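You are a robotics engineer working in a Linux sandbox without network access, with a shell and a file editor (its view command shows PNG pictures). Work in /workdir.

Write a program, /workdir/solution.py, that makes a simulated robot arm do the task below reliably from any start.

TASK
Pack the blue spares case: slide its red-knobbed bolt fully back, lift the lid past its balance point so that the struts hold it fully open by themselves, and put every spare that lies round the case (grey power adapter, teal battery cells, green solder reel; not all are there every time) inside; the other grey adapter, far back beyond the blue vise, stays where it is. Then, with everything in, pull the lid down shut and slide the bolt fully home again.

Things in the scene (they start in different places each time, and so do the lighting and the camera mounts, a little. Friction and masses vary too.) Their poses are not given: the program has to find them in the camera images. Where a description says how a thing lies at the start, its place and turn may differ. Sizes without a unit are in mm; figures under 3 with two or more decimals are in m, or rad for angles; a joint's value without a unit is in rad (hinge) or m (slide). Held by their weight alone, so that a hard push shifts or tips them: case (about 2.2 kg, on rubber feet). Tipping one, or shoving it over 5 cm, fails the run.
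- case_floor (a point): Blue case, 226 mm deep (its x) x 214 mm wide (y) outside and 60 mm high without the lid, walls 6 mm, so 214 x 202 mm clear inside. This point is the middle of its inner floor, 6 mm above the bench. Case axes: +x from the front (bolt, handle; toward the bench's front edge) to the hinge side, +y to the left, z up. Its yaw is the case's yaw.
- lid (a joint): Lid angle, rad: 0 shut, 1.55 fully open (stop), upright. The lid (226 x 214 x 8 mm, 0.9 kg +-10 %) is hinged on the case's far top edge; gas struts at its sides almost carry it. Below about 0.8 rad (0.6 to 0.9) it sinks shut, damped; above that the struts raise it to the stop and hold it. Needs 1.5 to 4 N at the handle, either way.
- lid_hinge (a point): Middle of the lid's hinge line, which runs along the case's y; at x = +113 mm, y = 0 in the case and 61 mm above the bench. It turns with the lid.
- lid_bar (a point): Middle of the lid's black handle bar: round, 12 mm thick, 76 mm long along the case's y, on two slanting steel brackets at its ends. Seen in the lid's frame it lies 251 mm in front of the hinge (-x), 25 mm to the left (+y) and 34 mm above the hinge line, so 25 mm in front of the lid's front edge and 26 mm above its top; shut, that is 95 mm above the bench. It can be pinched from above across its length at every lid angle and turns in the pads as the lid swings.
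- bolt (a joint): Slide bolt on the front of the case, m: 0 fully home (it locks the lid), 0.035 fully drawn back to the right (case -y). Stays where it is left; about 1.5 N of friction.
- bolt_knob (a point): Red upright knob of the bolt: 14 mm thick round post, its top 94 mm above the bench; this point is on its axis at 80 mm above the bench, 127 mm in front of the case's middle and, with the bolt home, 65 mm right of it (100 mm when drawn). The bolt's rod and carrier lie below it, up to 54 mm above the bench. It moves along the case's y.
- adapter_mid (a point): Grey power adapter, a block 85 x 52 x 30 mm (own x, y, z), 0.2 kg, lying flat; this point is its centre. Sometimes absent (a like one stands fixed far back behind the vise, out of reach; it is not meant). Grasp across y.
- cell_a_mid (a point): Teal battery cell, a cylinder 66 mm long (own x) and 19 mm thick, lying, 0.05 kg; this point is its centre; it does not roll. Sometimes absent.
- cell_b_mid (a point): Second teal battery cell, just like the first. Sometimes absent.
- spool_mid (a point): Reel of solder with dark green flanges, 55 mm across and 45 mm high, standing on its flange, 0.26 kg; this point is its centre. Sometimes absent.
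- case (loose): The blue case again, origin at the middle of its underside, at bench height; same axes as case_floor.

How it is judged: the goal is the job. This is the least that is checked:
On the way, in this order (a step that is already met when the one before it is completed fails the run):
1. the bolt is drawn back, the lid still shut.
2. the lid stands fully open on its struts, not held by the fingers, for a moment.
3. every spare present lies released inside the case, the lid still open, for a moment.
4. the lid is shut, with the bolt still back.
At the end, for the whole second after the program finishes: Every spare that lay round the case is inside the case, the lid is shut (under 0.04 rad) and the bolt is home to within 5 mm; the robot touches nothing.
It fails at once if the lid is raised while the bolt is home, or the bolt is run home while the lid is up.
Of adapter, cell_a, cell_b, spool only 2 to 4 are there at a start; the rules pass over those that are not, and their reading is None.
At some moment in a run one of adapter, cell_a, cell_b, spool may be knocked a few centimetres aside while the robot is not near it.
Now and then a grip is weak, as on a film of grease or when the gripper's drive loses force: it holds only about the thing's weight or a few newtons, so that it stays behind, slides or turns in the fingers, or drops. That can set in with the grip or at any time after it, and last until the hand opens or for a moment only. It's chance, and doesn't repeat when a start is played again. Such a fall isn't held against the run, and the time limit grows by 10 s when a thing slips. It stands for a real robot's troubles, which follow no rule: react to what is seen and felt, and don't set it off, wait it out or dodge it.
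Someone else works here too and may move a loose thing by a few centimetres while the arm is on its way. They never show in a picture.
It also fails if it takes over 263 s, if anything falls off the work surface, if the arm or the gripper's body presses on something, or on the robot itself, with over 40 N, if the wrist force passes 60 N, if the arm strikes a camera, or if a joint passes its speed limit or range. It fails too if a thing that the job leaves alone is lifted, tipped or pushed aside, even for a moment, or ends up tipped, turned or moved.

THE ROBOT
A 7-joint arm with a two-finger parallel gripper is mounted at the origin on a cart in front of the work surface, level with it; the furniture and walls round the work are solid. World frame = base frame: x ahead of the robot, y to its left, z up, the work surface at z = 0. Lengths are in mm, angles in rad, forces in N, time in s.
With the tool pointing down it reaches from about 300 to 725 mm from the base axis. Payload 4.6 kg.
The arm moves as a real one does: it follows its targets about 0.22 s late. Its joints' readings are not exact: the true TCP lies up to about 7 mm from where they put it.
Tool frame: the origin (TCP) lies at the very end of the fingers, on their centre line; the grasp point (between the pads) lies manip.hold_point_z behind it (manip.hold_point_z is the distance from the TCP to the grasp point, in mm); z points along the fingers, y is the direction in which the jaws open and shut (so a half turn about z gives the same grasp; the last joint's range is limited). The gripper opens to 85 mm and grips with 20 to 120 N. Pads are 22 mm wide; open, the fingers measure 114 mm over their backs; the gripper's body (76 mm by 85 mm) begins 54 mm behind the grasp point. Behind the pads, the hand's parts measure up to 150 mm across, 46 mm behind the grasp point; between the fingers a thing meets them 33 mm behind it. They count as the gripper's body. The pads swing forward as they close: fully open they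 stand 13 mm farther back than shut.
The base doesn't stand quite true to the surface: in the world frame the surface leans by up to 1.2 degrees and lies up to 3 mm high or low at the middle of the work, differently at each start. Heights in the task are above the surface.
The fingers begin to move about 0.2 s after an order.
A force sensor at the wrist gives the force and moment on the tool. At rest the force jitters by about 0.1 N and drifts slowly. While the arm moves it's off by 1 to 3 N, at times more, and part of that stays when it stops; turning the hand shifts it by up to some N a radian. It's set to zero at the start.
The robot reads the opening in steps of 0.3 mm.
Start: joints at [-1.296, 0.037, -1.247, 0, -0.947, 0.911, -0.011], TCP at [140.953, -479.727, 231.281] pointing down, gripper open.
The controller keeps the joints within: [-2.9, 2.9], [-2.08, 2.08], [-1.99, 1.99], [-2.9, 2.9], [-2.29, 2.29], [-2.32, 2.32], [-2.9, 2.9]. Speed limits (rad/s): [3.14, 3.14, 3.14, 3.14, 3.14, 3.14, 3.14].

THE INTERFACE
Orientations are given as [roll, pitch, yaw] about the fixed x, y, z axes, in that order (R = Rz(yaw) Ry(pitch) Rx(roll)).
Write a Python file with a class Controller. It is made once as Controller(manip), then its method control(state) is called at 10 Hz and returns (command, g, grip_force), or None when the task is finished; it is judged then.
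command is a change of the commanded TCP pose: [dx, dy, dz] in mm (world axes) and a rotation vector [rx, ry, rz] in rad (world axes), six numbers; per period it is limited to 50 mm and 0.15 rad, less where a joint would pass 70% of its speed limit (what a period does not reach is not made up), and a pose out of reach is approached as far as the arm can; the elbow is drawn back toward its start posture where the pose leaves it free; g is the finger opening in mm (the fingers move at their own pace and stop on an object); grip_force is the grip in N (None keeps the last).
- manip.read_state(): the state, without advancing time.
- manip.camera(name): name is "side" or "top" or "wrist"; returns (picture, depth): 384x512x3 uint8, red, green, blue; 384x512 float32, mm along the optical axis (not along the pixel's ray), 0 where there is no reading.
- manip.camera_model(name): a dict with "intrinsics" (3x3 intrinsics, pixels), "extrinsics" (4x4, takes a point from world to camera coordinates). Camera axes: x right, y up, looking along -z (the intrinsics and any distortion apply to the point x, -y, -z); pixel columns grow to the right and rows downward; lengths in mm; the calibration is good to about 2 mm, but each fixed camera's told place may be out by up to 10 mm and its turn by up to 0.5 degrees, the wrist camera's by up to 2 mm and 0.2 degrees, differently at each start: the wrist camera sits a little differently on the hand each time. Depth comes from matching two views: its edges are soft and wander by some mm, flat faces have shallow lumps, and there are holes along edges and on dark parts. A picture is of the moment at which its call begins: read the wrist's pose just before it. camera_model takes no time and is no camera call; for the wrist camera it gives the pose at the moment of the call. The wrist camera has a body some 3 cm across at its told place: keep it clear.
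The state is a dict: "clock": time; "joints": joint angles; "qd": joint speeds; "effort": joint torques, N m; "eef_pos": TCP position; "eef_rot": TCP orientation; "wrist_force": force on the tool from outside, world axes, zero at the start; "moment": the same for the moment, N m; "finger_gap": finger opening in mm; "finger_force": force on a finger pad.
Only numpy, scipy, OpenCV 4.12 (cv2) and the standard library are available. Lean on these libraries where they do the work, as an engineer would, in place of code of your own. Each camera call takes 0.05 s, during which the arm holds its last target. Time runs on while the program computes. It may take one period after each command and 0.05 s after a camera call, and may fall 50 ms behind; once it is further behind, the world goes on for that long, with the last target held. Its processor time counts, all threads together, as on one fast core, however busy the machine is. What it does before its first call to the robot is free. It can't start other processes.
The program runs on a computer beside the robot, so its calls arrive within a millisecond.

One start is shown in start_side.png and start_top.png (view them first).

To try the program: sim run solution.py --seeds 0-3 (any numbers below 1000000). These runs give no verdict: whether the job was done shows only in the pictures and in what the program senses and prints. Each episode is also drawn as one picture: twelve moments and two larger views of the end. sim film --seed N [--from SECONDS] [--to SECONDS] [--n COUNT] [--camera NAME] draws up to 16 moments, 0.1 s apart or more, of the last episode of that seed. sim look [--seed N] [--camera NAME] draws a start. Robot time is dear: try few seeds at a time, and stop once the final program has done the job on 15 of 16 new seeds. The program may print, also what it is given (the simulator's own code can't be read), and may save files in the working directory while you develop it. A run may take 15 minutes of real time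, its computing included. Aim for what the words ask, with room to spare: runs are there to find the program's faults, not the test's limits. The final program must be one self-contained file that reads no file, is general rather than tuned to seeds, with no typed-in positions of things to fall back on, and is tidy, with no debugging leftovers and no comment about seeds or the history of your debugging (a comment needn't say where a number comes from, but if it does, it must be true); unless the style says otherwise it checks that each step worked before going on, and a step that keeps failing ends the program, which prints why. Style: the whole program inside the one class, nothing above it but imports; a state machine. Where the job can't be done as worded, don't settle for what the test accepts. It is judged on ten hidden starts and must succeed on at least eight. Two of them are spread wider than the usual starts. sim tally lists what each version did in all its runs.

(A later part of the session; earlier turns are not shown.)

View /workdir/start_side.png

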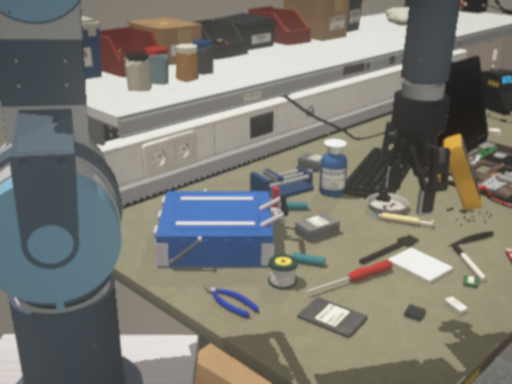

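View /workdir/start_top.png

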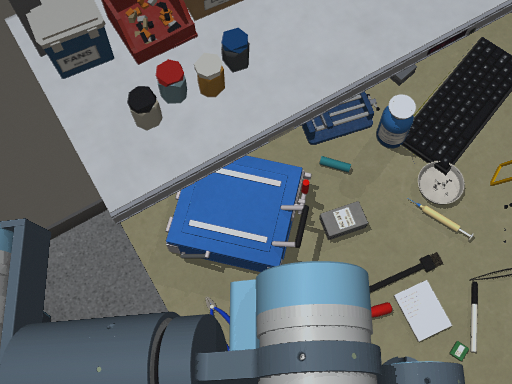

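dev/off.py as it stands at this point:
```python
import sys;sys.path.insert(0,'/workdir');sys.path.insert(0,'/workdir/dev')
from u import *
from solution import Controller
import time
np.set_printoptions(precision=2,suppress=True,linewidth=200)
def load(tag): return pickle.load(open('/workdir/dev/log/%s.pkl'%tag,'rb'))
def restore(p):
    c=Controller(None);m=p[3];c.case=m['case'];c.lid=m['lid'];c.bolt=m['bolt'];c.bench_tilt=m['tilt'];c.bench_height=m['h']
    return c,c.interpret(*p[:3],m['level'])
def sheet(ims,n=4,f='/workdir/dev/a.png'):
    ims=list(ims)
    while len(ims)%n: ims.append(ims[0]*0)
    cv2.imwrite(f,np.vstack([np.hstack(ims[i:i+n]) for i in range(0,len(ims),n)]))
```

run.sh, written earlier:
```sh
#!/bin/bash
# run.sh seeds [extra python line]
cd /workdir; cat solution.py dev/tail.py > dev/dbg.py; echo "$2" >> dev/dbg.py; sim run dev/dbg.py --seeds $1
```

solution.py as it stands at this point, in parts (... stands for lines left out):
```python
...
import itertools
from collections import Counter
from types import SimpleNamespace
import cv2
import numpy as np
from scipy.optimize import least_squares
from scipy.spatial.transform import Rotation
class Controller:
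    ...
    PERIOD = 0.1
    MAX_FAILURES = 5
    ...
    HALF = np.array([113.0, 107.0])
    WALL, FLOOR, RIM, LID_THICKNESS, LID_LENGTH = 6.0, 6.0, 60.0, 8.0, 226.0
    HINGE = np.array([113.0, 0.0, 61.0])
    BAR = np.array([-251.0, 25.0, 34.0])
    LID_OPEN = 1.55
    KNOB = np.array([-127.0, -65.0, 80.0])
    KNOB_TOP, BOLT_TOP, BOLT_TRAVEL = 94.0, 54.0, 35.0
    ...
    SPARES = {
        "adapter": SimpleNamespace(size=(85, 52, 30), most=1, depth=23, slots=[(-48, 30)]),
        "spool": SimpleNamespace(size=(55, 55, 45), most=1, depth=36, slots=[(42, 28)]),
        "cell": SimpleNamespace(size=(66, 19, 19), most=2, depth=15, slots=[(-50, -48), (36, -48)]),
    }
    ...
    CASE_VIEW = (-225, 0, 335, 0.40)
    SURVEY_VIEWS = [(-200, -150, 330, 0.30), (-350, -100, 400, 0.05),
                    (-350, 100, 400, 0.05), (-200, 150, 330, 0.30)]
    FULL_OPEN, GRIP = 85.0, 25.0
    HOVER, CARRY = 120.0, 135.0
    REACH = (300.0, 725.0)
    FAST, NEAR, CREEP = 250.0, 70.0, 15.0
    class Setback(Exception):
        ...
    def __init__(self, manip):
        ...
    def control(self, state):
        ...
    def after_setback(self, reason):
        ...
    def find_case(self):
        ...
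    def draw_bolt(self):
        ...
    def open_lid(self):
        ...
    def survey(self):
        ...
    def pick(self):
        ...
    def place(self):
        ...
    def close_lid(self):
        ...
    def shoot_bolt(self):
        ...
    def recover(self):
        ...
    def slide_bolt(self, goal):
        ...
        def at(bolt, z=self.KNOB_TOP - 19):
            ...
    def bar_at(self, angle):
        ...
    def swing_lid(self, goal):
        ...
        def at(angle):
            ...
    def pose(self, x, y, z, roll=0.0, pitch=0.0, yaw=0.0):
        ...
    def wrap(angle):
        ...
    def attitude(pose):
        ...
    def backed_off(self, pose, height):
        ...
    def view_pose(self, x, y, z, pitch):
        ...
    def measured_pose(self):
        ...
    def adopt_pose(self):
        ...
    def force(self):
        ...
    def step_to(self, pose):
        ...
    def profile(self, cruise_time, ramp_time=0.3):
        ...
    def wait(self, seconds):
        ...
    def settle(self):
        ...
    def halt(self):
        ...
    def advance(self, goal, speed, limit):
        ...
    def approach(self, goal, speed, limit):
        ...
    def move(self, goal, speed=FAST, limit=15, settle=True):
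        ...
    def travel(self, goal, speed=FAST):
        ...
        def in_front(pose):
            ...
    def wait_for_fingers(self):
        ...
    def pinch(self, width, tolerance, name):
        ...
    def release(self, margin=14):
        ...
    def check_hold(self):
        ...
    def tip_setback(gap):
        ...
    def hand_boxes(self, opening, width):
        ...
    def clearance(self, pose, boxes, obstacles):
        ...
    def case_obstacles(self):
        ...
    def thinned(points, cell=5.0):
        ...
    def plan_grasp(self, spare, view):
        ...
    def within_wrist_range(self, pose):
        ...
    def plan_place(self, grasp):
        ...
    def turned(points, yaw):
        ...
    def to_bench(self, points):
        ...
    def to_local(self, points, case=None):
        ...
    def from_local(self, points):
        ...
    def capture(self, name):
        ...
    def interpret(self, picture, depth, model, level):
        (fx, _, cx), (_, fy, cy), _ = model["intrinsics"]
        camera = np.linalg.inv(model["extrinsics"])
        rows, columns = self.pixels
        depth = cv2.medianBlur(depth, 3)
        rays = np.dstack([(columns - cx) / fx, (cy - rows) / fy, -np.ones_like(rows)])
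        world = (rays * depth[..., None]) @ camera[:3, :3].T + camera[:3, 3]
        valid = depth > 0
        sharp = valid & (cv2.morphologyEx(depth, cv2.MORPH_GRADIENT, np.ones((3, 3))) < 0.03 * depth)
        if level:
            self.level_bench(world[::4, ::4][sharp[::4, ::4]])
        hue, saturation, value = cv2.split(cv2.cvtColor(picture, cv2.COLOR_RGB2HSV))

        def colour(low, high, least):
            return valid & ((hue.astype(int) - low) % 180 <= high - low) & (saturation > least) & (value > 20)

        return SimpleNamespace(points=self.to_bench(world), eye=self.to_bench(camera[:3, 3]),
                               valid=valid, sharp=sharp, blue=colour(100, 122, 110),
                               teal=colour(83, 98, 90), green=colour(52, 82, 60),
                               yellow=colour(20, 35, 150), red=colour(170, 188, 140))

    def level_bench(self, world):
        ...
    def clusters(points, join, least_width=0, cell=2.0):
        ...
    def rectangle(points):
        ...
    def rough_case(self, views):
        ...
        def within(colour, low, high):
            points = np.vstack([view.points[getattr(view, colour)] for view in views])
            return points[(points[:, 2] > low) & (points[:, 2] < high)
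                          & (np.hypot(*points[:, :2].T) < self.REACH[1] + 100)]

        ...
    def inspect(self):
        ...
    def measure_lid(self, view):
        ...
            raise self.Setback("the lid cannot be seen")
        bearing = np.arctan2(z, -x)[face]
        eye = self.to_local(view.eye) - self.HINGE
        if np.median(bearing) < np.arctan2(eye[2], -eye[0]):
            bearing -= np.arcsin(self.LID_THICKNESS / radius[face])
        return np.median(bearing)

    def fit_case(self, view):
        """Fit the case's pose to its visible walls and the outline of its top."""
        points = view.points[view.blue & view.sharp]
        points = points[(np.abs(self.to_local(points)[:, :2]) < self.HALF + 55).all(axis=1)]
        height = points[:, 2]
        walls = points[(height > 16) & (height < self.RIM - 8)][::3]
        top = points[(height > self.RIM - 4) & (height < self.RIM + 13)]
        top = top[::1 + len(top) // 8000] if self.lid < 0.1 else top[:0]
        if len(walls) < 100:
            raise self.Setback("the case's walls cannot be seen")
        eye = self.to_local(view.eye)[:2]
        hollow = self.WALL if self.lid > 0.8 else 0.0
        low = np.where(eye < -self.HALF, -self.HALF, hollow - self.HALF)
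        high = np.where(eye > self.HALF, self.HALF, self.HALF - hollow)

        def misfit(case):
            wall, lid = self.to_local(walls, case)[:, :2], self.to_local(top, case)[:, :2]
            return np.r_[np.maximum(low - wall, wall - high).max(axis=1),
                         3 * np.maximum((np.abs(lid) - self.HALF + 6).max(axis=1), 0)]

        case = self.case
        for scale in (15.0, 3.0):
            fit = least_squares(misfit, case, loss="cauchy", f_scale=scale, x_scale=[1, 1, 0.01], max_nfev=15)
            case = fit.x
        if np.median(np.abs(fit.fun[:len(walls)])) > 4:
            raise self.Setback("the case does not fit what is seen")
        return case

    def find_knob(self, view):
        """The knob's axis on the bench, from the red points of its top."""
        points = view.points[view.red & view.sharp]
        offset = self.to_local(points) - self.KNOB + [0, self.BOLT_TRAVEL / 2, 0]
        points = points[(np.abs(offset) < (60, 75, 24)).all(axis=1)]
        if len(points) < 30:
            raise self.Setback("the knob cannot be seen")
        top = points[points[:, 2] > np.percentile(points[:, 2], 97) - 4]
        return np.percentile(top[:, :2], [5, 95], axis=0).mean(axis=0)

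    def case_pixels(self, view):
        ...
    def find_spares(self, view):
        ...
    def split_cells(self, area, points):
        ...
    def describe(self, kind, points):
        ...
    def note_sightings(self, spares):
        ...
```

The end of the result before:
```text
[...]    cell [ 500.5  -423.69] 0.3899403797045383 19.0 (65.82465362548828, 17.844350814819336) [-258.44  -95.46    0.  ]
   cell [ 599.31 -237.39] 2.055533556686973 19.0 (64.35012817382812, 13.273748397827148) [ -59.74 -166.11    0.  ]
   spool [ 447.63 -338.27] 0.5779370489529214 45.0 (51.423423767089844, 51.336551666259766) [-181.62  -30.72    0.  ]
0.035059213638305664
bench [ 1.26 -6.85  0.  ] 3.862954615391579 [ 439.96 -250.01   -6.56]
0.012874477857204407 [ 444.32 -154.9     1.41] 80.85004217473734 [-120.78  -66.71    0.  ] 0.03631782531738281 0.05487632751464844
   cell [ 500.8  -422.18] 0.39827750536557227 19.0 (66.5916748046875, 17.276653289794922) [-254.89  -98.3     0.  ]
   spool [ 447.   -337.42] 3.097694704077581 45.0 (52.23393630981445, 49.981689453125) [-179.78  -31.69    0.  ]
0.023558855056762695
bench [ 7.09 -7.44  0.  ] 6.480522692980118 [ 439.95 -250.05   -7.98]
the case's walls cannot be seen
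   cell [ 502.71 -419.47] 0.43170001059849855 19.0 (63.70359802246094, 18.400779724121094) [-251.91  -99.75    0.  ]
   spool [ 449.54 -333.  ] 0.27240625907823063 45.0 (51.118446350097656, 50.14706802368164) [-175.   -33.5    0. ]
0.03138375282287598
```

```bash
cd /workdir; cat >> dev/off.py <<'E'
def localmap(c,v,sc=3,mask=None,lo=12,hi=100):
    m=v.sharp&(v.blue|v.red) if mask is None else mask
    L=c.to_local(v.points[m]);L=L[(L[:,2]>lo)&(L[:,2]<hi)];L=L[np.argsort(-L[:,2])]
    N=300*sc;im=np.zeros((N,N,3),np.uint8)
    r=(N/2-L[:,0]*sc).astype(int);q=(N/2-L[:,1]*sc).astype(int);k=(r>=0)&(r<N-1)&(q>=0)&(q<N-1)
    col=cv2.applyColorMap(np.clip(L[:,2]*2.55,0,255).astype(np.uint8)[:,None],cv2.COLORMAP_TURBO)[:,0]
    for a in (0,1):
      for b in (0,1): im[r[k]+a,q[k]+b]=col[k]
    for w in (0,6): cv2.rectangle(im,(N//2-(107-w)*sc,N//2-(113-w)*sc),(N//2+(107-w)*sc,N//2+(113-w)*sc),(255,255,255))
    cv2.circle(im,(int(N//2+(65+c.bolt)*sc),N//2+127*sc),7*sc,(255,255,255))
    return im
E
python3 - <<'E'
import sys;sys.path.insert(0,'dev')
from off import *
log,pics=pickle.load(open('dev/p1.pkl','rb'))
c=Controller(None);c.case=np.array([441,-146,1.44]);o=[]
for i in (1,4):
    v=c.interpret(*pics[i][:3],True);c.case=c.fit_case(v);o.append(localmap(c,v))
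sheet(o,2)
E
```

View /workdir/dev/a.png

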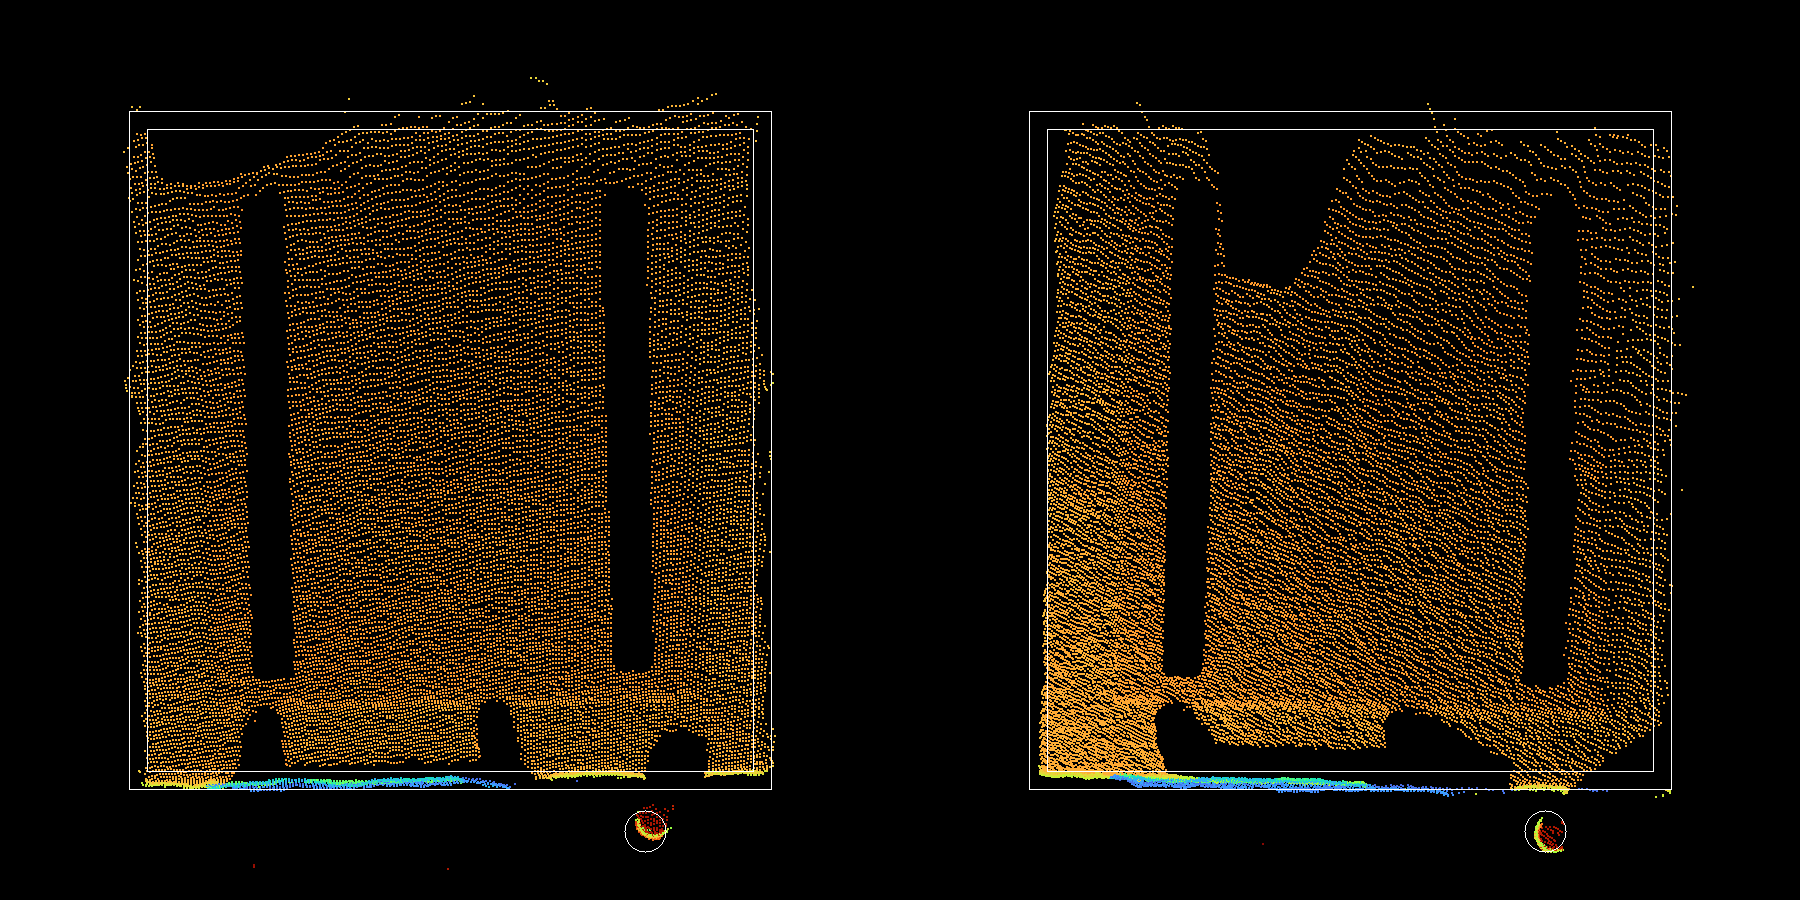

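```bash
cd /workdir; python3 - <<'E'
s=open('solution.py').read()
a=s.index('    def fit_case(self');b=s.index('    def find_knob(self')
s=s[:a]+'''    def fit_case(self, view):
        """Fit the case's pose to the depth of its front wall and the outline of its sides."""
        points = view.points[view.blue & view.sharp]
        x, y, z = self.to_local(points).T
        front = points[(np.abs(x + self.HALF[0]) < 55) & (np.abs(y) < 80) & (z > 28) & (z < self.RIM - 4)]
        contours, _ = cv2.findContours(view.blue.astype(np.uint8), cv2.RETR_EXTERNAL, cv2.CHAIN_APPROX_NONE)
        columns, rows = max(contours, key=cv2.contourArea)[:, 0].T
        rays = view.rays[rows, columns]
        top = self.RIM if self.lid > 0.8 else self.HINGE[2] + self.LID_THICKNESS
        outline = view.eye + rays * (top - view.eye[2]) / rays[:, 2:]
        x, y, _ = self.to_local(outline).T
        by_hand = cv2.dilate(view.hand.astype(np.uint8), np.ones((11, 11)))[rows, columns] > 0
        sides = outline[(x > -95) & (x < 80) & (np.abs(np.abs(y) - self.HALF[1]) < 55) & ~by_hand]
        if len(front) < 100 or len(sides) < 60:
            raise self.Setback("the case's walls cannot be seen")
        front = front[::1 + len(front) // 400]

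        def misfit(case):
            return np.r_[self.to_local(front, case)[:, 0] + self.HALF[0],
                         2 * (np.abs(self.to_local(sides, case)[:, 1]) - self.HALF[1])]

        case = self.case
        for scale in (20.0, 3.0):
            fit = least_squares(misfit, case, loss="cauchy", f_scale=scale, x_scale=[1, 1, 0.01])
            case = fit.x
        if np.median(np.abs(fit.fun)) > 4:
            raise self.Setback("the case does not fit what is seen")
        return case

'''+s[b:]
s=s.replace('''        rays = np.dstack([(columns - cx) / fx, (cy - rows) / fy, -np.ones_like(rows)])
        world = (rays * depth[..., None]) @ camera[:3, :3].T + camera[:3, 3]
''','''        rays = np.dstack([(columns - cx) / fx, (cy - rows) / fy, -np.ones_like(rows)]) @ camera[:3, :3].T
        world = rays * depth[..., None] + camera[:3, 3]
''')
s=s.replace("return valid & ((hue.astype(int) - low)","return ((hue.astype(int) - low)")
s=s.replace('''                               valid=valid, sharp=sharp, blue''','''                               rays=rays @ self.bench_tilt.as_matrix(), hand=valid & (depth < 170),
                               valid=valid, sharp=sharp, blue''')
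s=s.replace("view.points[getattr(view, colour)] for","view.points[view.valid & getattr(view, colour)] for")
open('solution.py','w').write(s)
E
python3 - <<'E'
import sys;sys.path.insert(0,'dev')
from off import *
log,pics=pickle.load(open('dev/p1.pkl','rb'))
for c0 in ([441,-146,1.44],[421,-176,1.54],[471,-126,1.34]):
    c=Controller(None);c.case=np.array(c0)
    v=c.interpret(*pics[1][:3],True);c.case=c.fit_case(v);print(c.case,c.case[2]*57.3,c.to_local(np.r_[c.find_knob(v),0]))
E
dev/run.sh 0 'Controller.STOP="pick"'
```

```text
[ 444.27 -150.82    1.45] 82.91373603103126 [-128.64  -64.23    0.  ]
[ 444.21 -150.59    1.45] 83.22426258645895 [-129.21  -63.62    0.  ]
[ 444.21 -150.79    1.45] 82.83820390238466 [-128.58  -64.46    0.  ]
seed 0: ran (37.6 s)
  peaks (forces smoothed over 0.04 s; joint_speed as a share of its limit): {'wrist_N': 14.88, 'joint_speed': 0.31}
  printed:
      2.5 find_case case [ 444.67 -149.93    1.46] lid 0.014 bolt -0.5 [] todo []
      12.0 draw_bolt case [ 444.45 -150.28    1.46] lid 0.014 bolt 32.4 [] todo []
      29.4 open_lid case [ 444.61 -151.58    1.45] lid 1.549 bolt 32.7 [] todo [('c', -66, -165), ('s', -169, -26)]
      tag 15289
seed 0 drawn, picture: /workdir/pics/film_3_0.png
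1 run
```

View /workdir/pics/film_3_0.png

```bash
cd /workdir; cat >> dev/off.py <<'E'
def trace(log,t0,t1,step=1):
    for st,state,tg,op,me,case in log[::step]:
        if t0<=st['clock']<=t1:
            c=Controller(None);c.case=case
            print('%.2f'%st['clock'],state,c.to_local(me[:3]),'lag',c.turned(tg[:3]-me[:3],-case[2]),'F',c.turned(st['wrist_force'],-case[2]),'gap %.1f/%.0f ff %.1f'%(st['finger_gap'],op,st['finger_force']))
def marked(p):
    c,v=restore(p);im=p[0][...,::-1].copy()
    if c.case is not None and p[3]['level']:
      for s in c.find_spares(v):
        w=c.bench_tilt.apply([*s.centre,s.top])+[0,0,c.bench_height];q=p[2]['extrinsics']@np.r_[w,1];u=p[2]['intrinsics']@np.array([q[0],-q[1],-q[2]])
        u=tuple((u[:2]/u[2]).astype(int));cv2.circle(im,u,4,(0,255,0) if s.inside else (0,0,255),-1);cv2.putText(im,'%s %.0fx%.0fx%.0f'%(s.kind[0],*c.rectangle(s.points)[1:3],s.top),u,0,.5,(255,0,255),2)
    cv2.putText(im,'%.1f %s'%(p[3]['t'],p[3]['state']),(5,378),0,.6,(0,255,255),1)
    return im
E
python3 - <<'E'
import sys;sys.path.insert(0,'dev')
from off import *
log,pics=load(15289)
trace(log,4,10.2);trace(log,13,26,2)
sheet([marked(p) for p in pics[2:]])
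E
```

View /workdir/dev/a.png

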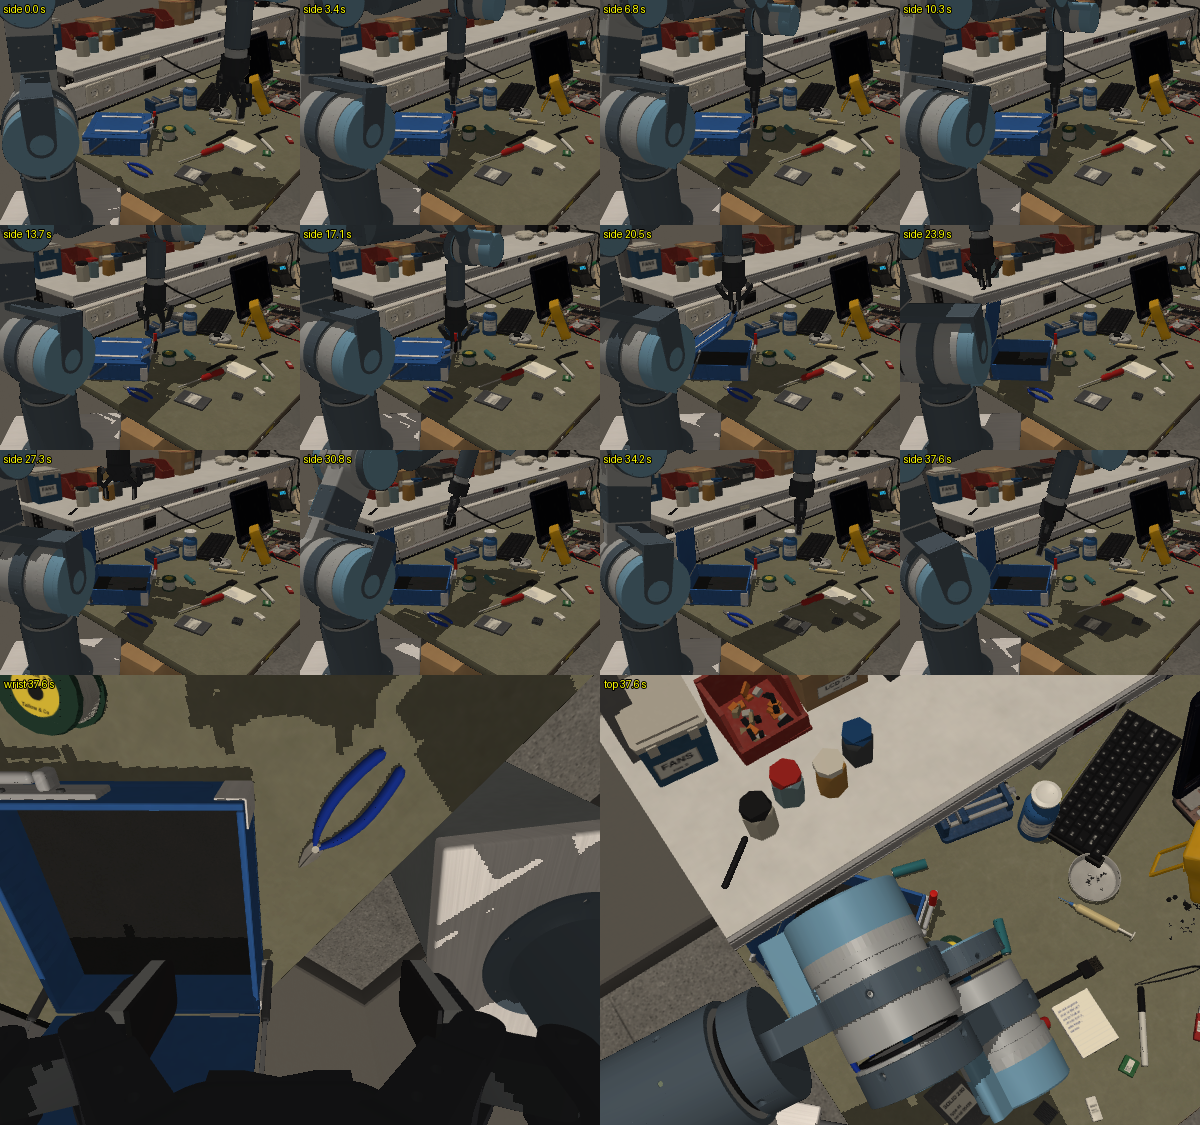

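```text
4.00 draw_bolt [-126.97  -64.52  120.05] lag [-0.02 -0.04 -4.14] F [-0.25 -1.37 -0.04] gap 40.0/40 ff 0.0
4.10 draw_bolt [-127.02  -64.6   119.6 ] lag [ 0.03  0.   -7.78] F [-0.59 -1.67  0.13] gap 40.0/40 ff 0.0
4.20 draw_bolt [-127.06  -64.67  118.21] lag [  0.07   0.05 -10.48] F [-0.49 -1.86  0.46] gap 40.0/40 ff 0.0
4.30 draw_bolt [-127.16  -64.66  115.57] lag [  0.17  -0.   -11.94] F [-0.5  -1.85  0.35] gap 40.0/40 ff 0.0
4.40 draw_bolt [-127.15  -64.66  112.08] lag [  0.17  -0.04 -12.53] F [-0.28 -1.25  0.23] gap 40.0/40 ff 0.0
4.50 draw_bolt [-127.12  -64.68  108.23] lag [  0.15  -0.04 -12.78] F [-0.35 -1.9  -0.03] gap 40.0/40 ff 0.0
4.60 draw_bolt [-127.15  -64.7   104.26] lag [  0.18  -0.06 -12.89] F [-0.13 -1.98  0.06] gap 40.0/40 ff 0.0
4.70 draw_bolt [-127.19  -64.73  100.22] lag [  0.22  -0.06 -12.95] F [-0.63 -1.56  0.2 ] gap 40.0/40 ff 0.0
4.80 draw_bolt [-127.21  -64.76   96.16] lag [  0.24  -0.06 -12.98] F [-0.51 -1.69 -0.28] gap 40.0/40 ff 0.0
4.90 draw_bolt [-127.24  -64.79   92.08] lag [  0.28  -0.06 -12.99] F [-0.5  -2.01  0.1 ] gap 40.0/40 ff 0.0
5.00 draw_bolt [-127.28  -64.81   88.  ] lag [  0.31  -0.07 -11.64] F [-0.58 -1.95  0.18] gap 40.0/40 ff 0.0
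5.10 draw_bolt [-127.32  -64.82   83.94] lag [ 0.36 -0.07 -8.94] F [-0.44 -1.37 -0.44] gap 40.0/40 ff 0.0
5.20 draw_bolt [-127.34  -64.81   80.35] lag [ 0.38 -0.08 -5.35] F [-0.83 -1.66 -0.39] gap 40.0/40 ff 0.0
5.30 draw_bolt [-127.36  -64.79   77.74] lag [ 0.4  -0.09 -2.74] F [-0.41 -2.02 -0.27] gap 40.0/40 ff 0.0
5.40 draw_bolt [-127.38  -64.8    76.32] lag [ 0.42 -0.09 -1.32] F [-0.13 -1.52 -0.32] gap 40.0/40 ff 0.0
5.50 draw_bolt [-127.41  -64.84   75.74] lag [ 0.44 -0.05 -0.74] F [-0.54 -1.56 -0.16] gap 40.0/0 ff 0.0
5.60 draw_bolt [-127.4   -64.87   75.5 ] lag [ 0.44 -0.02 -0.5 ] F [-0.71 -1.64 -0.04] gap 40.0/0 ff 0.0
5.70 draw_bolt [-127.33  -64.92   75.39] lag [ 0.37  0.03 -0.39] F [-0.31 -1.55  0.06] gap 40.0/0 ff 0.0
5.80 draw_bolt [-127.26  -64.95   75.34] lag [ 0.3   0.06 -0.34] F [-0.37 -1.74 -0.14] gap 26.7/0 ff 0.0
5.90 draw_bolt [-127.25  -65.06   75.33] lag [ 0.29  0.17 -0.33] F [-0.68 -1.83  5.28] gap 12.8/0 ff 26.6
6.00 draw_bolt [-127.24  -65.05   75.32] lag [ 0.27  0.16 -0.32] F [-0.69 -1.83  5.53] gap 12.8/0 ff 25.4
6.10 draw_bolt [-127.23  -65.05   75.32] lag [ 0.27 -0.56 -0.32] F [-0.58 -1.56  5.58] gap 12.8/0 ff 25.4
6.20 draw_bolt [-127.23  -65.06   75.32] lag [ 0.27 -2.01 -0.32] F [-0.7  -1.58  5.51] gap 12.8/0 ff 25.4
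6.30 draw_bolt [-127.22  -65.18   75.23] lag [ 0.25 -4.06 -0.23] F [-1.63 -0.01 10.37] gap 12.8/0 ff 25.9
6.40 draw_bolt [-127.29  -66.16   75.22] lag [ 0.33 -5.26 -0.22] F [-0.05 -0.12 10.25] gap 12.8/0 ff 25.9
6.50 draw_bolt [-127.28  -67.56   75.2 ] lag [ 0.31 -6.04 -0.2 ] F [-0.37  0.09 10.07] gap 12.8/0 ff 25.9
6.60 draw_bolt [-127.27  -69.41   75.2 ] lag [ 0.31 -6.36 -0.2 ] F [-0.8  -0.03  9.96] gap 12.8/0 ff 25.9
6.70 draw_bolt [-127.29  -71.43   75.19] lag [ 0.32 -6.51 -0.19] F [-0.72 -0.48  9.94] gap 12.8/0 ff 25.9
6.80 draw_bolt [-127.3   -73.56   75.18] lag [ 0.34 -6.57 -0.18] F [-1.04  0.04  9.61] gap 12.8/0 ff 25.8
6.90 draw_bolt [-127.31  -75.7    75.16] lag [ 0.35 -6.6  -0.16] F [-1.37  0.23  9.91] gap 12.8/0 ff 25.8
7.00 draw_bolt [-127.31  -77.87   75.15] lag [ 0.35 -6.61 -0.15] F [-1.11  0.    9.14] gap 12.8/0 ff 25.8
7.10 draw_bolt [-127.33  -80.04   75.14] lag [ 0.36 -6.61 -0.14] F [-1.3  -0.1   9.04] gap 12.8/0 ff 25.8
7.20 draw_bolt [-127.32  -82.21   75.12] lag [ 0.36 -6.62 -0.12] F [-1.63  0.01  8.62] gap 12.8/0 ff 25.7
7.30 draw_bolt [-127.33  -84.37   75.11] lag [ 0.37 -6.63 -0.11] F [-1.95 -0.13  8.26] gap 12.8/0 ff 25.7
7.40 draw_bolt [-127.34  -86.56   75.09] lag [ 0.38 -6.63 -0.09] F [-2.15 -0.06  8.55] gap 12.8/0 ff 25.7
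7.50 draw_bolt [-127.35  -88.72   75.07] lag [ 0.39 -5.91 -0.07] F [-2.46 -0.14  8.09] gap 12.8/0 ff 25.7
7.60 draw_bolt [-127.35  -90.89   75.06] lag [ 0.39 -4.47 -0.06] F [-2.45 -0.11  7.7 ] gap 12.8/0 ff 25.7
7.70 draw_bolt [-127.37  -92.8    75.05] lag [ 0.4  -2.56 -0.05] F [-2.57 -0.1   7.61] gap 12.8/0 ff 25.7
7.80 draw_bolt [-127.38  -94.2    75.03] lag [ 0.42 -1.16 -0.03] F [-2.43 -0.39  7.64] gap 12.8/0 ff 25.7
7.90 draw_bolt [-127.37  -94.98   75.03] lag [ 0.41 -0.37 -0.03] F [-2.61 -0.09  7.55] gap 12.8/0 ff 25.7
8.00 draw_bolt [-127.38  -95.33   75.04] lag [ 0.42 -0.2  -0.04] F [-2.76 -0.13  7.53] gap 12.8/0 ff 25.6
8.10 draw_bolt [-127.37  -95.46   75.03] lag [ 0.4  -0.39 -0.03] F [-2.54 -0.35  7.63] gap 12.8/0 ff 25.6
8.20 draw_bolt [-127.39  -95.59   75.04] lag [ 0.42 -0.77 -0.04] F [-2.87 -0.25  7.35] gap 12.8/0 ff 25.6
8.30 draw_bolt [-127.38  -95.77   75.03] lag [ 0.42 -1.08 -0.03] F [-2.84 -0.37  7.22] gap 12.8/0 ff 25.6
8.40 draw_bolt [-127.38  -96.11   75.03] lag [ 0.42 -1.25 -0.03] F [-3.11 -0.16  7.39] gap 12.8/0 ff 25.6
8.50 draw_bolt [-127.38  -96.52   75.02] lag [ 0.42 -1.34 -0.02] F [-2.8  -0.31  7.3 ] gap 12.8/0 ff 25.6
8.60 draw_bolt [-127.39  -96.99   75.02] lag [ 0.43 -1.36 -0.02] F [-3.05 -0.16  7.25] gap 12.8/0 ff 25.6
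8.70 draw_bolt [-127.38  -97.48   75.01] lag [ 0.42 -1.38 -0.01] F [-3.1  -0.22  7.19] gap 12.8/0 ff 25.6
8.80 draw_bolt [-127.39  -97.97   75.01] lag [ 0.43 -1.39 -0.01] F [-3.11 -0.25  7.16] gap 12.8/0 ff 25.6
8.90 draw_bolt [-127.4   -98.48   75.02] lag [ 0.44 -1.38 -0.02] F [-3.2   0.02  6.98] gap 12.8/0 ff 25.6
9.00 draw_bolt [-127.39  -98.98   75.01] lag [ 0.43 -1.38 -0.01] F [-3.29 -0.05  7.12] gap 12.8/0 ff 25.6
9.10 draw_bolt [-127.4   -99.47   75.  ] lag [ 0.43 -1.39 -0.  ] F [-3.13  0.07  7.07] gap 12.8/0 ff 25.6
9.20 draw_bolt [-127.35  -99.65   74.97] lag [ 0.39 -1.71  0.03] F [-4.36  2.95  8.5 ] gap 12.8/0 ff 25.8
9.30 draw_bolt [-127.32  -99.75   74.93] lag [-0.11  0.49 -0.02] F [-4.96  5.48 10.17] gap 12.8/0 ff 25.9
9.40 draw_bolt [-127.32  -99.82   74.9 ] lag [-0.1   0.56  0.  ] F [-4.69  6.99 11.61] gap 12.8/0 ff 26.1
9.50 draw_bolt [-127.34  -99.8    74.91] lag [-0.09  0.54 -0.01] F [-4.03  7.22  9.99] gap 12.8/0 ff 26.0
9.60 draw_bolt [-127.32  -99.69   74.99] lag [-0.1   0.43 -0.09] F [-4.78  3.76  7.46] gap 12.8/0 ff 25.7
9.70 draw_bolt [-127.33  -99.69   75.  ] lag [-0.1   0.43 -0.1 ] F [-4.7   3.72  7.37] gap 12.8/27 ff 25.6
9.80 draw_bolt [-127.33  -99.68   75.  ] lag [-0.1   0.42 -0.09] F [-4.44  3.59  7.01] gap 12.8/27 ff 25.6
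9.90 draw_bolt [-127.33  -99.68   75.01] lag [-0.1   0.42 -0.1 ] F [-4.39  3.7   7.08] gap 12.8/27 ff 25.6
10.00 draw_bolt [-127.35  -99.85   74.78] lag [-0.07  0.59  3.13] F [-0.57 -1.7  -0.  ] gap 25.6/27 ff 0.0
10.10 draw_bolt [-127.29  -99.7    74.77] lag [-0.13  0.44  9.16] F [-0.65 -1.63  0.04] gap 26.7/27 ff 0.0
10.20 draw_bolt [-127.18  -99.46   75.36] lag [-0.24  0.19 17.58] F [-0.44 -1.63 -0.41] gap 26.7/27 ff 0.0
13.05 open_lid [-119.78    6.92  188.23] lag [ -5.44   5.68 -19.5 ] F [-0.37  0.89  1.28] gap 48.1/48 ff 0.0
13.25 open_lid [-123.49   10.4   176.18] lag [ -5.38   5.74 -19.65] F [0.11 1.7  0.99] gap 48.1/48 ff 0.0
13.45 open_lid [-127.24   13.91  164.12] lag [ -5.28   5.77 -19.8 ] F [0.29 2.85 1.71] gap 48.1/48 ff 0.0
13.65 open_lid [-131.01   17.43  152.03] lag [ -5.16   5.79 -19.93] F [-0.91  3.78  0.25] gap 48.1/48 ff 0.0
13.85 open_lid [-134.43   20.83  139.95] lag [ -3.57   4.17 -13.95] F [-1.56  4.38  0.49] gap 48.1/48 ff 0.0
14.05 open_lid [-137.37   23.79  130.68] lag [-0.63  1.21 -4.68] F [-1.81  4.81  0.03] gap 48.1/48 ff 0.0
14.25 open_lid [-138.22   24.72  127.34] lag [ 0.22  0.28 -1.34] F [-2.43  4.38  0.13] gap 48.1/48 ff 0.0
14.45 open_lid [-138.09   25.15  126.46] lag [ 0.09 -0.15 -0.46] F [-2.49  4.49  0.1 ] gap 48.1/48 ff 0.0
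14.65 open_lid [-138.09   25.19  126.24] lag [ 0.09 -0.19 -4.33] F [-2.55  4.4   0.12] gap 48.1/48 ff 0.0
14.85 open_lid [-138.22   24.96  124.47] lag [  0.22   0.04 -10.74] F [-2.56  4.51  0.08] gap 48.1/48 ff 0.0
15.05 open_lid [-138.28   24.9   118.41] lag [  0.28   0.1  -12.87] F [-2.72  4.52  0.5 ] gap 48.1/48 ff 0.0
15.25 open_lid [-138.28   24.98  110.37] lag [  0.28   0.02 -13.  ] F [-2.12  4.32  0.2 ] gap 48.1/48 ff 0.0
15.45 open_lid [-138.35   25.02  102.19] lag [  0.35  -0.02 -13.01] F [-2.04  4.11  0.39] gap 48.1/48 ff 0.0
15.65 open_lid [-138.41   25.05   94.01] lag [  0.41  -0.05 -11.65] F [-2.92  3.8  -0.08] gap 48.1/48 ff 0.0
15.85 open_lid [-138.36   25.05   86.36] lag [ 0.36 -0.05 -5.36] F [-2.25  4.38  0.02] gap 48.1/48 ff 0.0
16.05 open_lid [-138.24   25.     82.33] lag [ 0.24 -0.   -1.33] F [-2.53  4.49  0.  ] gap 48.1/48 ff 0.0
16.25 open_lid [-138.21   24.94   81.48] lag [ 0.21  0.06 -0.48] F [-2.42  4.32 -0.  ] gap 48.1/0 ff 0.0
16.45 open_lid [-138.23   24.87   81.27] lag [ 0.23  0.13 -0.27] F [-2.39  4.52 -0.11] gap 34.7/0 ff 0.0
16.65 open_lid [-137.84   24.72   81.09] lag [-0.16  0.28 -0.09] F [-6.22  8.95  3.21] gap 10.9/0 ff 25.2
16.85 open_lid [-137.89   24.74   81.1 ] lag [-0.06  0.31  0.46] F [-3.48  7.76  2.81] gap 10.9/0 ff 25.2
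17.05 open_lid [-137.87   24.76   81.24] lag [0.29 0.34 3.07] F [-3.78  6.24  1.16] gap 10.9/0 ff 25.1
17.25 open_lid [-137.76   24.85   82.48] lag [1.01 0.2  6.76] F [-0.37  1.32 -1.52] gap 10.9/0 ff 24.9
17.45 open_lid [-137.27   24.81   86.35] lag [2.1  0.03 9.94] F [ 1.59  1.05 -2.49] gap 10.9/0 ff 24.9
17.65 open_lid [-136.26   24.72   92.42] lag [ 3.16  0.07 13.09] F [-1.68  2.27 -2.79] gap 10.9/0 ff 24.9
17.85 open_lid [-134.68   24.63  100.73] lag [ 4.39  0.15 15.54] F [-2.85  2.05 -2.79] gap 10.9/0 ff 24.8
18.05 open_lid [-132.39   24.52  110.81] lag [ 5.34  0.24 16.09] F [-5.34  2.03 -1.6 ] gap 10.9/0 ff 24.8
18.25 open_lid [-129.52   24.39  121.44] lag [ 6.06  0.26 15.97] F [-7.54  1.85 -1.39] gap 10.9/0 ff 24.7
18.45 open_lid [-126.18   24.26  132.05] lag [ 6.72  0.23 15.74] F [-7.36  1.51 -0.98] gap 10.9/0 ff 24.6
18.65 open_lid [-122.41   24.11  142.52] lag [ 7.41  0.23 15.46] F [-7.11  1.34 -1.11] gap 10.9/0 ff 24.5
18.85 open_lid [-118.21   23.95  152.82] lag [ 8.11  0.22 15.14] F [-6.57  1.12 -0.66] gap 10.9/0 ff 24.4
19.05 open_lid [-113.55   23.8   162.92] lag [ 8.81  0.19 14.77] F [-7.3   0.84 -0.3 ] gap 10.9/0 ff 24.4
19.25 open_lid [-108.5    23.63  172.82] lag [ 9.45  0.2  14.42] F [-8.01  1.85  0.62] gap 10.9/0 ff 24.4
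19.45 open_lid [-103.02   23.45  182.51] lag [10.14  0.23 13.98] F [-6.93  1.52  0.53] gap 10.9/0 ff 24.4
19.65 open_lid [-97.13  23.28 191.95] lag [10.8   0.21 13.52] F [-7.08  0.97  0.8 ] gap 10.9/0 ff 24.4
19.85 open_lid [-90.85  23.08 201.14] lag [11.38  0.24 13.09] F [-8.77  1.64  1.5 ] gap 10.9/0 ff 24.4
20.05 open_lid [-84.19  22.92 210.05] lag [11.98  0.22 12.61] F [-7.96  1.15  1.07] gap 10.9/0 ff 24.4
20.25 open_lid [-77.12  22.73 218.67] lag [12.52  0.2  12.1 ] F [-7.69  1.1   1.84] gap 10.9/0 ff 24.4
20.45 open_lid [-69.74  22.54 227.  ] lag [13.05  0.21 11.59] F [-7.66  1.6   2.87] gap 10.9/0 ff 24.4
20.65 open_lid [-61.99  22.35 235.01] lag [13.59  0.19 10.99] F [-7.56  0.8   2.56] gap 10.9/0 ff 24.4
20.85 open_lid [-53.9   22.15 242.67] lag [14.03  0.2  10.49] F [-9.66  1.4   5.29] gap 10.9/0 ff 24.5
21.05 open_lid [-45.51  21.96 250.  ] lag [14.48  0.22  9.91] F [-7.38  1.59  3.88] gap 10.9/0 ff 24.4
21.25 open_lid [-36.77  21.78 256.97] lag [14.92  0.15  9.22] F [-6.82  0.37  3.69] gap 10.9/0 ff 24.3
21.45 open_lid [-27.78  21.57 263.54] lag [15.3   0.15  8.67] F [-8.58  1.51  6.71] gap 10.9/0 ff 24.6
21.65 open_lid [-18.51  21.37 269.75] lag [15.69  0.2   7.98] F [-5.93  1.61  4.89] gap 10.9/0 ff 24.3
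21.85 open_lid [ -8.95  21.19 275.54] lag [16.02  0.15  7.26] F [-6.37  0.48  5.65] gap 10.9/0 ff 24.3
22.05 open_lid [  1.    21.03 280.76] lag [16.19  0.1   6.67] F [-5.91  1.24  4.99] gap 10.9/0 ff 24.8
22.25 open_lid [ 11.25  20.9  285.3 ] lag [16.29  0.01  6.2 ] F [-5.26  0.55  4.1 ] gap 10.7/0 ff 25.4
22.45 open_lid [ 21.58  20.78 289.61] lag [16.5  -0.12  5.43] F [-4.   -0.1   3.44] gap 10.7/0 ff 25.4
22.65 open_lid [ 32.12  20.64 293.21] lag [16.64 -0.23  4.92] F [-4.04  0.02  3.44] gap 10.7/0 ff 25.6
22.85 open_lid [ 42.68  20.52 296.54] lag [16.89 -0.36  4.18] F [-3.28 -0.32  3.45] gap 10.7/0 ff 25.7
23.05 open_lid [ 53.42  20.33 299.43] lag [17.07 -0.31  3.43] F [-3.82  2.23  5.59] gap 10.7/0 ff 25.8
23.25 open_lid [ 64.29  20.19 301.76] lag [17.21 -0.29  2.52] F [-1.4   0.97 -2.44] gap 10.7/0 ff 25.3
23.45 open_lid [ 75.23  20.01 303.55] lag [17.36 -0.23  1.5 ] F [-2.35  2.01  0.58] gap 10.7/0 ff 25.6
23.65 open_lid [ 86.19  19.83 304.93] lag [15.84 -0.05  0.55] F [-2.06  3.34 -0.35] gap 10.7/0 ff 25.6
23.85 open_lid [ 96.52  19.68 305.67] lag [12.74  0.02  0.31] F [-1.72  2.69  6.2 ] gap 10.7/0 ff 26.3
24.05 open_lid [104.95  19.64 306.12] lag [ 9.3  -0.07 -0.12] F [-1.02  0.79  1.77] gap 10.7/0 ff 26.2
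24.25 open_lid [111.11  19.65 306.29] lag [ 5.93 -0.31 -0.34] F [-0.95 -0.9  -0.31] gap 10.7/0 ff 25.8
24.45 open_lid [115.13  19.61 306.29] lag [ 2.46 -0.41 -0.31] F [-1.57 -0.5   2.11] gap 10.7/0 ff 26.0
24.65 open_lid [116.93  19.55 306.16] lag [ 0.66 -0.34 -0.18] F [-0.9   1.13  1.27] gap 10.7/0 ff 26.0
24.85 open_lid [117.32  19.49 306.17] lag [ 0.26 -0.28 -0.18] F [-0.98  2.37  1.19] gap 10.7/41 ff 26.0
25.05 open_lid [117.42  19.56 306.1 ] lag [ 0.17 -0.36 -0.11] F [-0.44  4.26 -1.82] gap 24.0/41 ff 1.1
25.25 open_lid [117.44  19.56 306.08] lag [ 0.15 -0.35  2.04] F [-0.01  4.39 -2.2 ] gap 40.6/41 ff 1.3
25.45 open_lid [117.44  19.33 306.89] lag [ 0.14 -0.12 11.95] F [ 0.11  4.64 -2.52] gap 40.6/41 ff 1.3
25.65 open_lid [117.46  19.18 313.57] lag [ 0.13  0.03 18.13] F [ 0.13  4.44 -2.54] gap 40.6/41 ff 1.3
25.85 open_lid [117.38  18.99 325.26] lag [ 0.2   0.22 19.29] F [-2.69  4.25 -0.  ] gap 40.6/41 ff 0.0
```

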